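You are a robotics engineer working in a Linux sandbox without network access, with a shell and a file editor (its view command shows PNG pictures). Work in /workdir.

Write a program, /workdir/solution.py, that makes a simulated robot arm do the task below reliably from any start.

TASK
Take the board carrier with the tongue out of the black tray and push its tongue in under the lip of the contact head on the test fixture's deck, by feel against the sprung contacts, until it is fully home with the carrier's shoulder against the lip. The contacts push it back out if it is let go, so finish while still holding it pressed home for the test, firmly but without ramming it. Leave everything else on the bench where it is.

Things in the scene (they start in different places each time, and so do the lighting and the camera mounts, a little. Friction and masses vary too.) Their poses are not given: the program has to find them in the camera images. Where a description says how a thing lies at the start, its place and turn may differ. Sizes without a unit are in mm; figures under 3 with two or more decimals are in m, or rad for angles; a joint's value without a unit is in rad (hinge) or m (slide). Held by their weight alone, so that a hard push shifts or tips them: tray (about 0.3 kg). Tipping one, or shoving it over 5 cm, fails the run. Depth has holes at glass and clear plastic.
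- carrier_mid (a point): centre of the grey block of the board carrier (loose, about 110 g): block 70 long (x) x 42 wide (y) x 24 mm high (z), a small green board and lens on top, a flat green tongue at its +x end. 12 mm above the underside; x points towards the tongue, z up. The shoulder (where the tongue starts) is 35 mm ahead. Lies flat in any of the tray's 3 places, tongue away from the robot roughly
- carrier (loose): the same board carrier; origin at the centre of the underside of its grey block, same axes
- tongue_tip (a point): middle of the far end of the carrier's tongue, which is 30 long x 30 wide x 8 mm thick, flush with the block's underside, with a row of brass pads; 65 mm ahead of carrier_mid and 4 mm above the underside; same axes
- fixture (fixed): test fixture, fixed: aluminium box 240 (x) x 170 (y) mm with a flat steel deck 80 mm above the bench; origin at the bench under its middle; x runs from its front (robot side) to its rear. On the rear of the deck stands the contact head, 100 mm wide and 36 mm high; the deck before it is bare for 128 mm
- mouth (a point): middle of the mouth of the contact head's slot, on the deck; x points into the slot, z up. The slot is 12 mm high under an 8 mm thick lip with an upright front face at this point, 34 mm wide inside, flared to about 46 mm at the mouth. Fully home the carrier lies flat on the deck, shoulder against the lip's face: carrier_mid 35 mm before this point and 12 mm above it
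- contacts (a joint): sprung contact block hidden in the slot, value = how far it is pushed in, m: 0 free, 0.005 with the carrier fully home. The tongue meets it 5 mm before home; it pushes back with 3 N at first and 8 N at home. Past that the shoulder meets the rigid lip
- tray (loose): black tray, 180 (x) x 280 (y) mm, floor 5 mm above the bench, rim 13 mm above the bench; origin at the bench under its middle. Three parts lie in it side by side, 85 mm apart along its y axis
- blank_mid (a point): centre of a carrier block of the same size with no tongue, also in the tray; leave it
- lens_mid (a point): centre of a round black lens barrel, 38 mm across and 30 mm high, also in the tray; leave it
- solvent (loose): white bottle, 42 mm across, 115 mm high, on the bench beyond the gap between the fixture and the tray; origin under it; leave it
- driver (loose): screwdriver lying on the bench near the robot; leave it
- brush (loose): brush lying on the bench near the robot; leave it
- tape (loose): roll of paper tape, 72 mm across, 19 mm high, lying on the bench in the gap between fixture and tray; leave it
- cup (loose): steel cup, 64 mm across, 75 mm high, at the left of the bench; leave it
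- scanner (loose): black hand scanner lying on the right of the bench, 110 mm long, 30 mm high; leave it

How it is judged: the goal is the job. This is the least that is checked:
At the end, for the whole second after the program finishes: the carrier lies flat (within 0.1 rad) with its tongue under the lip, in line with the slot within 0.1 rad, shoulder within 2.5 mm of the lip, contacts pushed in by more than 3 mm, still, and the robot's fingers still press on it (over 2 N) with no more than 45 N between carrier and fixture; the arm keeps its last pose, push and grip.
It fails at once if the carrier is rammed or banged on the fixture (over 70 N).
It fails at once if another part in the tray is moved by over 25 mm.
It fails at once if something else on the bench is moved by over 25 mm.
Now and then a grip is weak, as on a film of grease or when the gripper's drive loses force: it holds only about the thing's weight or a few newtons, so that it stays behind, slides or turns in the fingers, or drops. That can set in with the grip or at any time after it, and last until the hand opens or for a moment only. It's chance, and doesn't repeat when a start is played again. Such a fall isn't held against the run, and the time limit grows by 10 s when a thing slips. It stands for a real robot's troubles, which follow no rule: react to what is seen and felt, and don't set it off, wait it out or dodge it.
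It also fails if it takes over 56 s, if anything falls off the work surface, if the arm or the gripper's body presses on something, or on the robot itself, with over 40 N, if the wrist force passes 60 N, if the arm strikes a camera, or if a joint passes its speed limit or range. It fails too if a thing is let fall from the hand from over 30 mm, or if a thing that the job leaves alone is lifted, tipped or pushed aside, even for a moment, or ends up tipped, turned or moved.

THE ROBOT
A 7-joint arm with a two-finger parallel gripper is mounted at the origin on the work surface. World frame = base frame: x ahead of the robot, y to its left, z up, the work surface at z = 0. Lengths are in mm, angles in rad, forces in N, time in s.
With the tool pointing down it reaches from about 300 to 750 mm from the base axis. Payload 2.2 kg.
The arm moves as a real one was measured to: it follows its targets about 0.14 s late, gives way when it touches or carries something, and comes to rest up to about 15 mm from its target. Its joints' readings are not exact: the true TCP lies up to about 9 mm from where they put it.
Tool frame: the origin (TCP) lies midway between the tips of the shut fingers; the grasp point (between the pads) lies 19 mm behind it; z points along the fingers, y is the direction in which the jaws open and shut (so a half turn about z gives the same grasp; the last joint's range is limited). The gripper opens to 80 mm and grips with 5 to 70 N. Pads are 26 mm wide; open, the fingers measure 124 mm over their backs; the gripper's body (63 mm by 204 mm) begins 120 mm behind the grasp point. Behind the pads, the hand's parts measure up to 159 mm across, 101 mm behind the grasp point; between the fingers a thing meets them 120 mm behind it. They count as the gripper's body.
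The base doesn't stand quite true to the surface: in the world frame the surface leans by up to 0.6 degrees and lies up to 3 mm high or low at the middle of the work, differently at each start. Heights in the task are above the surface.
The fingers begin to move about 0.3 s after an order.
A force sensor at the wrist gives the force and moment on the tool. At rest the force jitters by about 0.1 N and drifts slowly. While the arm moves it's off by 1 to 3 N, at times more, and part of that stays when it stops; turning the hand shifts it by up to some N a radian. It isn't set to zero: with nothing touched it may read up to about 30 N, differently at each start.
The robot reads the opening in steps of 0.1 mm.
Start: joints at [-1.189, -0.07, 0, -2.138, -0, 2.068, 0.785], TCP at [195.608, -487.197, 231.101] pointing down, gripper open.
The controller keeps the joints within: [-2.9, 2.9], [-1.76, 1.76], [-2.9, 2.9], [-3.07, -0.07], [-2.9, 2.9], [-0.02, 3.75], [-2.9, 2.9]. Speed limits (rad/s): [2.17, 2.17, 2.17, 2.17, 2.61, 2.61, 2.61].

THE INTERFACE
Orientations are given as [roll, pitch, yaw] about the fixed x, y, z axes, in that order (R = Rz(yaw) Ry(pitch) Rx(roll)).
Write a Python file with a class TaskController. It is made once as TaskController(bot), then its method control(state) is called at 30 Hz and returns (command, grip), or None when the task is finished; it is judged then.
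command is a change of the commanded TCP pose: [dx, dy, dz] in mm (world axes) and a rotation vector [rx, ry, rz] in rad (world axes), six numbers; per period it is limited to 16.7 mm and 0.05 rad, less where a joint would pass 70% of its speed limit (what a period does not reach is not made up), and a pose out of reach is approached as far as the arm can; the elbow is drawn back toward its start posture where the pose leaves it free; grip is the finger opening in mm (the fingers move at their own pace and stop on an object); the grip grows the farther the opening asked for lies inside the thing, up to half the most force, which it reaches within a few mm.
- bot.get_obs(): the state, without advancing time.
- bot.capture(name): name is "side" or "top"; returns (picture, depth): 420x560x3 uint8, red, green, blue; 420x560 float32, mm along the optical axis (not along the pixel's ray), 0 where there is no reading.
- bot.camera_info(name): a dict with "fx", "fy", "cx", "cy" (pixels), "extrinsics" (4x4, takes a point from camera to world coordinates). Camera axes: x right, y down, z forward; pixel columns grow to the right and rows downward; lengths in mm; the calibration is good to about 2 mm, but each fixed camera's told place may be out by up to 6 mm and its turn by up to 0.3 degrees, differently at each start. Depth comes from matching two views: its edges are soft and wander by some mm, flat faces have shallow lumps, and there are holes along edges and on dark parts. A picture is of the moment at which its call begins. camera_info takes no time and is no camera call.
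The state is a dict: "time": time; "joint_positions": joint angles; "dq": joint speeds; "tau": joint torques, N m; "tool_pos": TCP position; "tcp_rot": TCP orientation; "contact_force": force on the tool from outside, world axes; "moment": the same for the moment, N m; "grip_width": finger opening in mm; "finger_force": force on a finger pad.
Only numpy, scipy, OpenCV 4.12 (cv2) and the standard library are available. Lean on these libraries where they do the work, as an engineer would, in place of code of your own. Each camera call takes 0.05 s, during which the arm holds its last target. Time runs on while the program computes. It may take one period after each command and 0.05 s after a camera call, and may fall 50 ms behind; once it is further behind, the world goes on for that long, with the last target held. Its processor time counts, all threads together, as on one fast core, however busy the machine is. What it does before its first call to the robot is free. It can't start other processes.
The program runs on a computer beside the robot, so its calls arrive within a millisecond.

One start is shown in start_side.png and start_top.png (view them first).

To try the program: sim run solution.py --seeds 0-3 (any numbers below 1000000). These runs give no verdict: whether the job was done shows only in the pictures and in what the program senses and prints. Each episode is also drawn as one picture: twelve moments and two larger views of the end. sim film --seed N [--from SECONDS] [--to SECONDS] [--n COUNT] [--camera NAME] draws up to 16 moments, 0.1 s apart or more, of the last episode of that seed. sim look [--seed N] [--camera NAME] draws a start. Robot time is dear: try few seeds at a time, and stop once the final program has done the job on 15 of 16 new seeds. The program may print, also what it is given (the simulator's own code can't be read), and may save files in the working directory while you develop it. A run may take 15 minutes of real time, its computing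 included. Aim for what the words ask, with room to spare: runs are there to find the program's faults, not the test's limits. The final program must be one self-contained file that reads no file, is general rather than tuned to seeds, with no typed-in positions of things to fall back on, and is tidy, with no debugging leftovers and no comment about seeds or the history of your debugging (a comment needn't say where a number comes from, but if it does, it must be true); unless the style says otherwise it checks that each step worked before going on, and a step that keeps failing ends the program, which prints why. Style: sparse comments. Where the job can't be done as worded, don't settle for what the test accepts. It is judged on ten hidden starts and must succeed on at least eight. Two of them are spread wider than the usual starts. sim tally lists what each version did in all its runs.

View /workdir/start_side.png

View /workdir/start_top.png

```bash
cd /workdir; ls -la; sim --help; sim run --help; python3 -V; nproc
```

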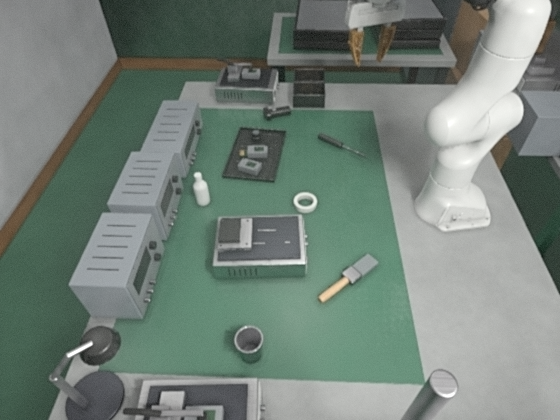

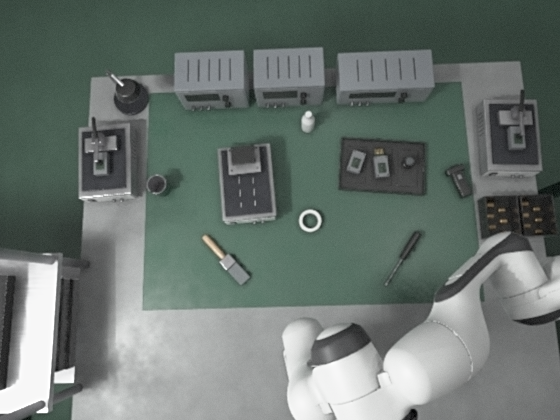

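```text
total 632
drwxr-xr-x  3 agent agent   4096 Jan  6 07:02 .
drwxr-xr-x 23 root  root    4096 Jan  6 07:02 ..
drwxr-xr-x  2 agent agent   4096 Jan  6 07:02 pics
-rw-r--r--  1 agent agent 325316 Jan  1  1970 start_side.png
-rw-r--r--  1 agent agent 303489 Jan  1  1970 start_top.png
usage: sim [-h] {run,look,film,tally} ...

positional arguments:
  {run,look,film,tally}

options:
  -h, --help            show this help message and exit
usage: sim run [-h] [--seeds SEEDS] [--film] program

positional arguments:
  program

options:
  -h, --help     show this help message and exit
  --seeds SEEDS
  --film
Python 3.13.15
4
```

```bash
cd /workdir; sim look --help; sim film --help; mkdir -p data; cat > cap.py <<'E'
import numpy as np, pickle, glob
class TaskController:
    def __init__(s,bot):
        s.bot=bot
    def control(s,st):
        b=s.bot
        d={'st':st}
        for n in('top','side'):
            d[n]=[b.capture(n) for _ in range(5)]
            d[n+'_i']=b.camera_info(n)
        k=len(glob.glob('/workdir/data/cap*.pkl'))
        pickle.dump(d,open(f'/workdir/data/cap{k}.pkl','wb'))
        print(k,st,d['top_i'],d['side_i'])
        return None
E
sim run cap.py --seeds 0-1; ls data pics
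```

```text
usage: sim look [-h] [--seed SEED] [--camera CAMERA]

options:
  -h, --help       show this help message and exit
  --seed SEED
  --camera CAMERA
usage: sim film [-h] [--seed SEED] [--from START] [--to STOP] [--n N]
                [--camera CAMERA]

options:
  -h, --help       show this help message and exit
  --seed SEED
  --from START
  --to STOP
  --n N
  --camera CAMERA
seed 0: ran (1.8 s)
  peaks (forces smoothed over 0.04 s; joint_speed as a share of its limit): {'wrist_N': 0.04, 'joint_speed': 0.0}
  printed:
    1 {'time': 0.0, 'joint_positions': array([-1.18900485e+00, -7.07073755e-02,  2.38474902e-05, -2.13828443e+00,
           -1.72261950e-07,  2.06785223e+00,  7.85009116e-01]), 'dq': array([-0.0026395 , -0.00131298, -0.00248606, -0.00047913,  0.00125465,
            0.00386152,  0.00056778]), 'tau': array([-8.78538665e-02, -2.75677797e+01, -1.10822513e-01,  2.26732269e+01,
            5.57551812e-01,  2.40488429e+00,  3.02372268e-03]), 'tool_pos': array([ 195.60167087, -487.1546439 ,  231.27705696]), 'tcp_rot': array([ 3.14159082e+00, -2.75171968e-04, -1.18899009e+00]), 'contact_force': array([ 2.39881001,  4.38995612, -7.33910677]), 'moment': array([ 0.13740092, -0.01190795,  0.03599343]), 'finger_force': 0.0, 'grip_width': 80.497} {'fx': 447.4102787278427, 'fy': 447.4102787278427, 'cx': 283.1267165782196, 'cy': 207.12373822946782, 'extrinsics': array([[-7.28741552e-03, -9.80864282e-01,  1.94556301e-01,
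             1.98595710e+02],
           [-9.99963167e-01,  8.03026120e-03,  3.02971056e-03,
             4.88638414e+01],
           [-4.53407279e-03, -1.94527056e-01, -9.80886674e-01,
             1.43804303e+03],
           [ 0.00000000e+00,  0.00000000e+00,  0.00000000e+00,
             1.00000000e+00]])} {'fx': 401.5429651527097, 'fy': 401.5429651527097, 'cx': 282.4382121314204, 'cy': 209.21269283203503, 'extrinsics': array([[-9.96644732e-01, -6.80301772e-02,  4.55101349e-02,
             4.17211273e+02],
           [-8.04641365e-02,  7.12505802e-01, -6.97037306e-01,
             8.50797338e+02],
           [ 1.49933363e-02, -6.98360493e-01, -7.15589143e-01,
             8.93210445e+02],
           [ 0.00000000e+00,  0.00000000e+00,  0.00000000e+00,
             1.00000000e+00]])}
seed 1: ran (1.8 s)
  peaks (forces smoothed over 0.04 s; joint_speed as a share of its limit): {'wrist_N': 0.05, 'joint_speed': 0.0}
  printed:
    0 {'time': 0.0, 'joint_positions': array([-1.18899891e+00, -7.07025832e-02,  1.18291812e-06, -2.13828988e+00,
            1.50449380e-06,  2.06786730e+00,  7.84997631e-01]), 'dq': array([-0.00227092,  0.00012513,  0.00288817,  0.00246609,  0.00162481,
            0.00212906,  0.00102412]), 'tau': array([ 1.95689161e-01, -2.76027995e+01,  2.00105108e-01,  2.26942813e+01,
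            5.92798210e-01,  2.41154565e+00,  1.62469367e-03]), 'tool_pos': array([ 195.59477842, -487.15947864,  231.27333892]), 'tcp_rot': array([-3.14159142e+00, -2.80009285e-04, -1.18899608e+00]), 'contact_force': array([ 0.59280285, -4.3423272 , -1.8967308 ]), 'moment': array([ 0.0118559 , -0.00779983,  0.00514612]), 'finger_force': 0.0, 'grip_width': 80.497} {'fx': 447.4102787278427, 'fy': 447.4102787278427, 'cx': 283.1267165782196, 'cy': 207.12373822946782, 'extrinsics': array([[-3.78831775e-02, -9.80455940e-01,  1.93057026e-01,
             1.92914491e+02],
           [-9.99246799e-01,  3.87937647e-02,  9.37200570e-04,
             6.82395376e+01],
           [-8.40829268e-03, -1.92876111e-01, -9.81187090e-01,
             1.45858967e+03],
           [ 0.00000000e+00,  0.00000000e+00,  0.00000000e+00,
             1.00000000e+00]])} {'fx': 401.5429651527097, 'fy': 401.5429651527097, 'cx': 282.4382121314204, 'cy': 209.21269283203503, 'extrinsics': array([[-9.98941647e-01, -2.80103922e-02,  3.64829348e-02,
             4.24082207e+02],
           [-4.55204162e-02,  7.15762124e-01, -6.96859006e-01,
             8.70579251e+02],
           [-6.59380881e-03, -6.97782201e-01, -7.16279639e-01,
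             9.00321954e+02],
           [ 0.00000000e+00,  0.00000000e+00,  0.00000000e+00,
             1.00000000e+00]])}
2 run
data:
cap0.pkl
cap1.pkl

pics:
```

```bash
cd /workdir; sed -i 's/print(k,.*/print(k)/; s/k=len(glob.*/k="%d"%(d["top_i"]["extrinsics"][0,3]*1000)/' cap.py; sim run cap.py --seeds 2-9 | grep -A2 -E "printed|seed" | grep -v peaks; ls data pics
cat > view.py <<'E'
import numpy as np,pickle,cv2,sys
def cloud(dep,I):
    v,u=np.mgrid[:420,:560]
    P=np.stack([(u-I['cx'])/I['fx']*dep,(v-I['cy'])/I['fy']*dep,dep],-1)
    E=I['extrinsics'];return P@E[:3,:3].T+E[:3,3]
d=pickle.load(open(sys.argv[1],'rb'))
rows=[]
for n,(x0,x1,y0,y1) in(('top',(200,450,110,240)),('side',(150,400,110,290))):
    im=np.mean([a for a,b in d[n]],0); D=np.array([b for a,b in d[n]])
    dep=D.sum(0)/np.maximum((D>0).sum(0),1)
    z=cloud(dep,d[n+'_i'])[...,2]
    c=cv2.applyColorMap(np.clip((z+10)*2,0,255).astype('u1'),cv2.COLORMAP_TURBO);c[dep==0]=0
    a=cv2.resize(im[y0:y1,x0:x1,::-1].astype('u1'),None,fx=6,fy=6,interpolation=cv2.INTER_CUBIC)
    b=cv2.resize(c[y0:y1,x0:x1],None,fx=6,fy=6,interpolation=cv2.INTER_NEAREST)
    cv2.imwrite(f'pics/v_{n}.png',np.vstack([a,b]))
    print(n,np.median(np.std(D,0)[(D>0).all(0)]),np.median(np.std([a for a,b in d[n]],0)))
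E
python3 view.py data/cap1.pkl
```

View /workdir/pics/v_top.png

View /workdir/pics/v_side.png

```text
seed 2: ran (1.8 s)
  printed:
    189699
seed 3: ran (1.8 s)
  printed:
    190805
seed 4: ran (1.8 s)
  printed:
    190489
seed 5: ran (1.8 s)
  printed:
    191061
seed 6: ran (1.8 s)
  printed:
    228308
seed 7: ran (1.8 s)
  printed:
    170889
seed 8: ran (1.8 s)
  printed:
    217849
seed 9: ran (1.8 s)
  printed:
    201034
8 run
data:
cap0.pkl
cap1.pkl
cap170889.pkl
cap189699.pkl
cap190489.pkl
cap190805.pkl
cap191061.pkl
cap201034.pkl
cap217849.pkl
cap228308.pkl

pics:
top 3.2520032 1.624807680927192
side 2.7079666 1.7888543819998317
```

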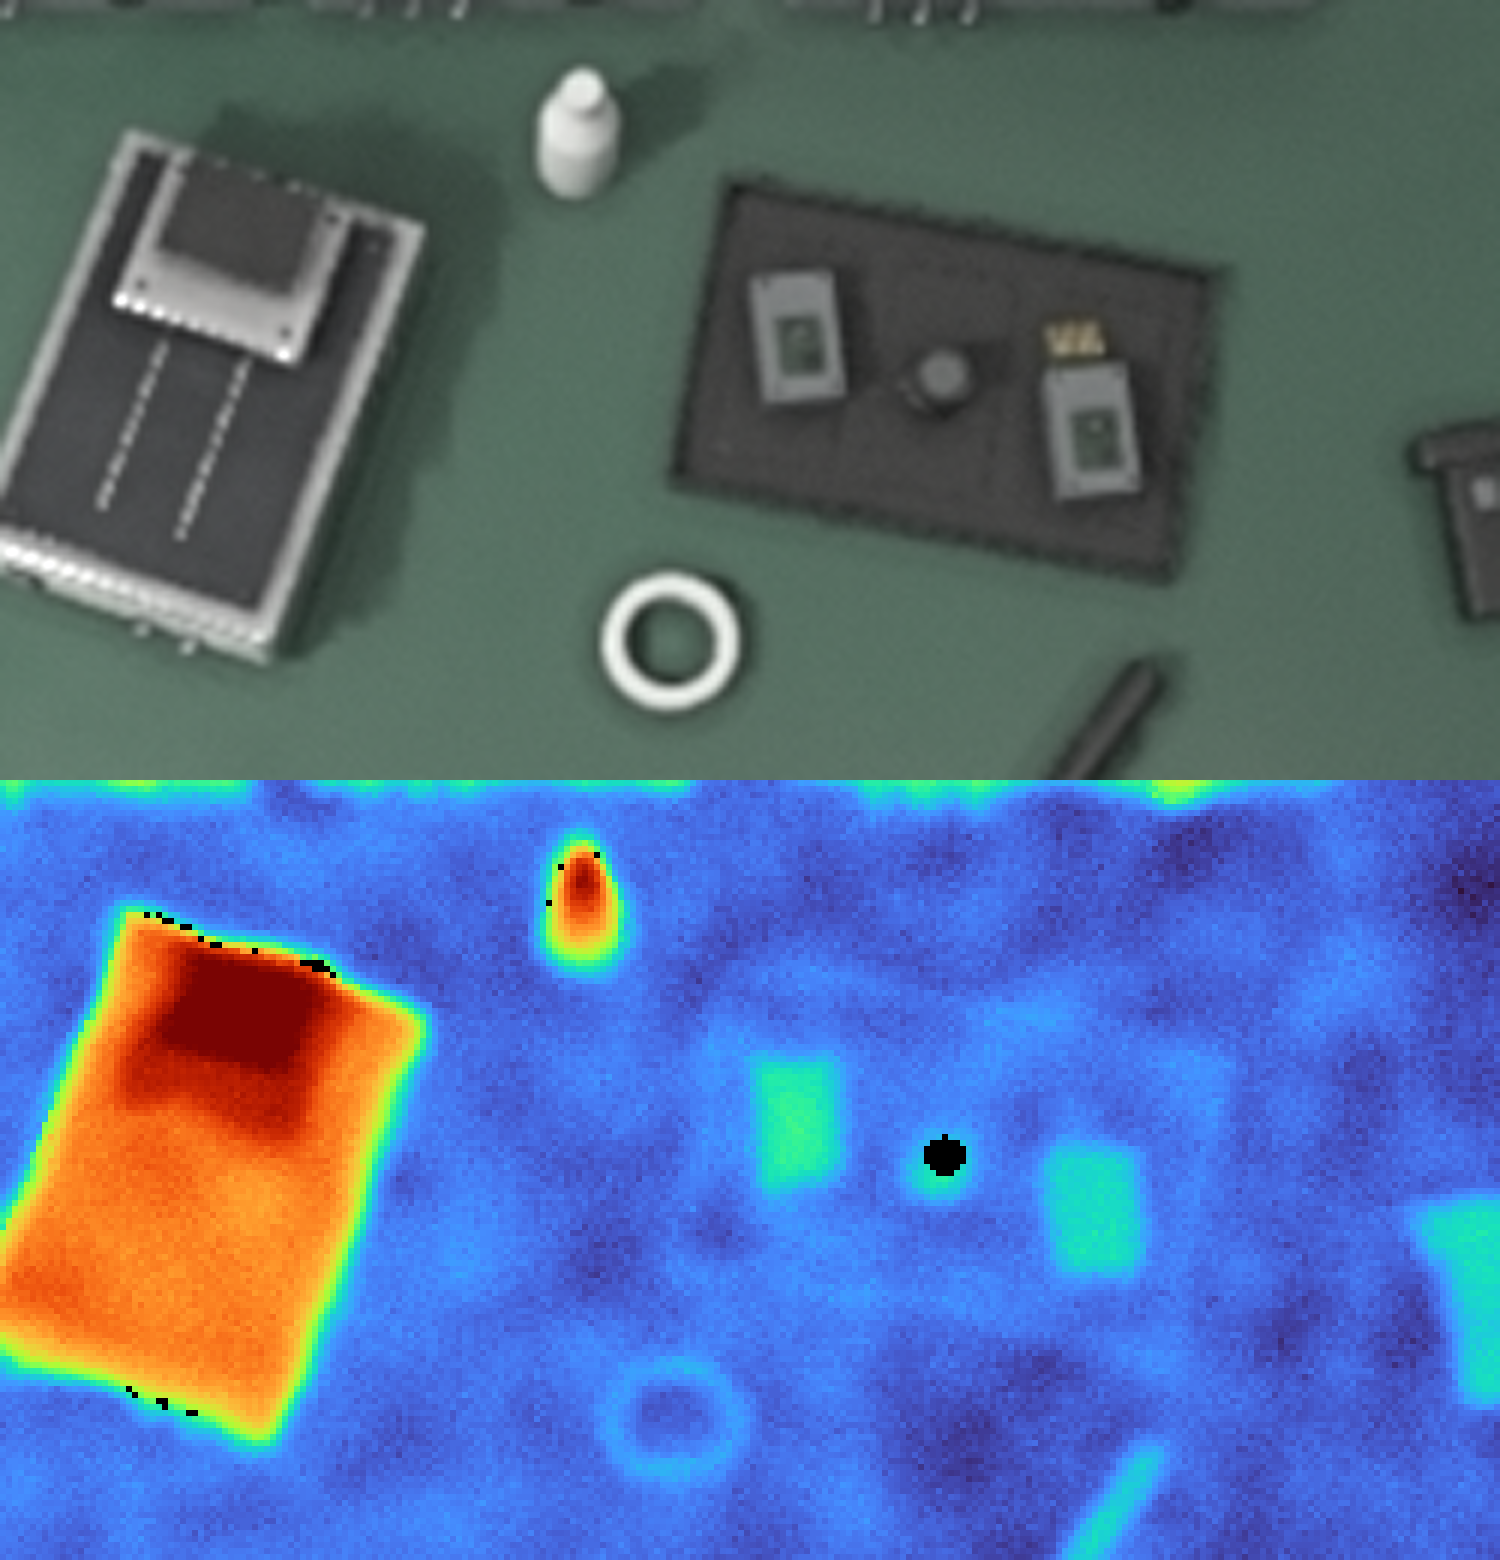

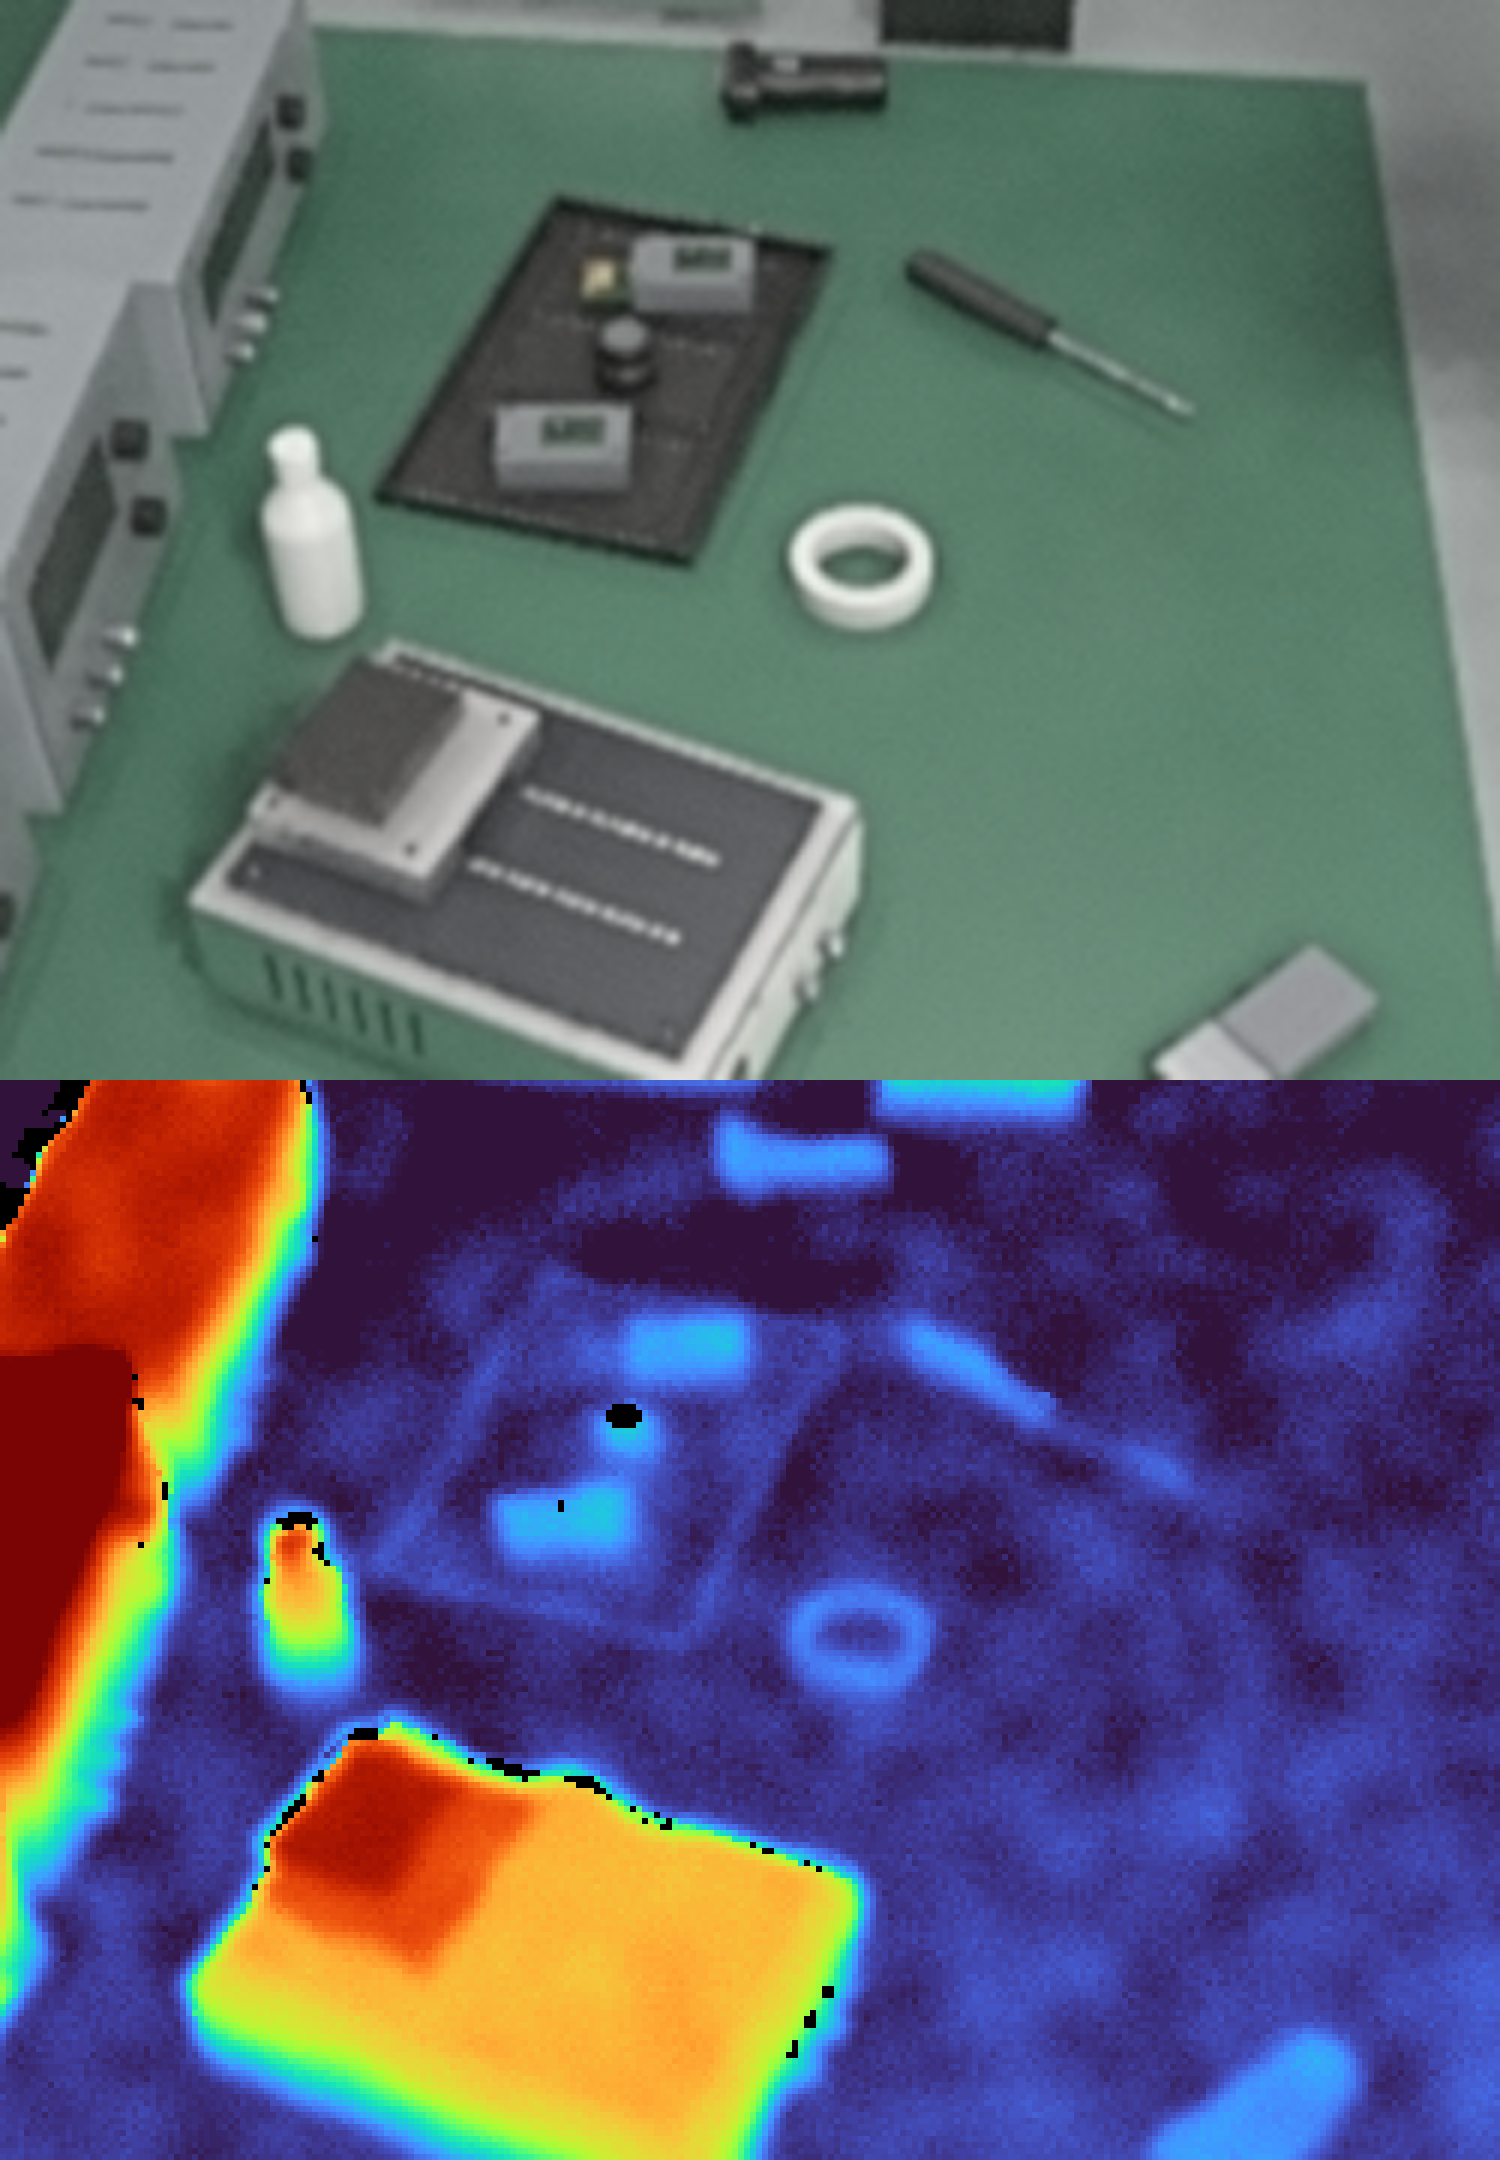

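```bash
cd /workdir; cat > vis.py <<'E'
import numpy as np,pickle,cv2,glob
def cloud(dep,I):
    v,u=np.mgrid[:420,:560]
    P=np.stack([(u-I['cx'])/I['fx']*dep,(v-I['cy'])/I['fy']*dep,dep],-1)
    E=I['extrinsics'];return P@E[:3,:3].T+E[:3,3]
def proj(P,I):
    E=I['extrinsics'];Q=(P-E[:3,3])@E[:3,:3]
    return np.stack([Q[...,0]/Q[...,2]*I['fx']+I['cx'],Q[...,1]/Q[...,2]*I['fy']+I['cy']],-1)
def ortho(im,I,z,xs,ys):
    X,Y=np.meshgrid(xs,ys,indexing='ij')
    uv=proj(np.stack([X,Y,0*X+z],-1),I).astype('f4')
    return cv2.remap(im.astype('f4'),uv[...,0],uv[...,1],cv2.INTER_CUBIC)
def avg(d,n):
    im=np.mean([a for a,b in d[n]],0); D=np.array([b for a,b in d[n]])
    return im,D.sum(0)/np.maximum((D>0).sum(0),1)
E
cat > v2.py <<'E'
from vis import *
T=[]
for f in sorted(glob.glob('data/cap*.pkl')):
    d=pickle.load(open(f,'rb'))
    im,dep=avg(d,'top')
    T.append(ortho(im,d['top_i'],30,np.arange(800,300,-1.3),np.arange(450,-520,-1.3)))
    for n in('top','side'):
        im,dep=avg(d,n);P=cloud(dep,d[n+'_i'])
        m=(dep>0)&(P[...,0]>250)&(P[...,0]<720)&(abs(P[...,1])<450)&(abs(P[...,2])<25)&(im[...,1]>im[...,0]*1.15)
        p=P[m];c=np.linalg.lstsq(np.c_[p[:,0]-500,p[:,1],0*p[:,0]+1],p[:,2],rcond=None)[0]
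        print(f,n,np.round(np.degrees(c[:2]),2),round(c[2],1),end=' | ')
    print()
cv2.imwrite('pics/all.png',np.vstack([np.hstack(T[i:i+2]) for i in range(0,10,2)])[...,::-1].clip(0,255).astype('u1'))
E
python3 v2.py
```

View /workdir/pics/all.png

```text
data/cap0.pkl top [-0.47  0.27] 0.5 | data/cap0.pkl side [-0.56 -0.23] -2.1 | 
data/cap1.pkl top [0.12 0.35] 6.9 | data/cap1.pkl side [-0.1   0.43] -3.6 | 
data/cap170889.pkl top [0.52 0.34] 0.8 | data/cap170889.pkl side [0.28 0.37] 3.5 | 
data/cap189699.pkl top [0.32 0.4 ] -3.5 | data/cap189699.pkl side [0.65 0.49] -2.3 | 
data/cap190489.pkl top [-0.42 -0.16] 6.6 | data/cap190489.pkl side [-0.32  0.05] -2.2 | 
data/cap190805.pkl top [0.45 0.03] 5.2 | data/cap190805.pkl side [ 0.67 -0.21] 4.9 | 
data/cap191061.pkl top [0.16 0.39] -0.7 | data/cap191061.pkl side [0.22 0.38] -1.5 | 
data/cap201034.pkl top [-0.3  -0.28] 2.3 | data/cap201034.pkl side [-0.14 -0.11] -7.3 | 
data/cap217849.pkl top [-0.15  0.  ] 2.6 | data/cap217849.pkl side [-0.26 -0.17] 2.3 | 
data/cap228308.pkl top [-0.31 -0.17] 0.9 | data/cap228308.pkl side [-0.1   0.06] 4.0 |
```

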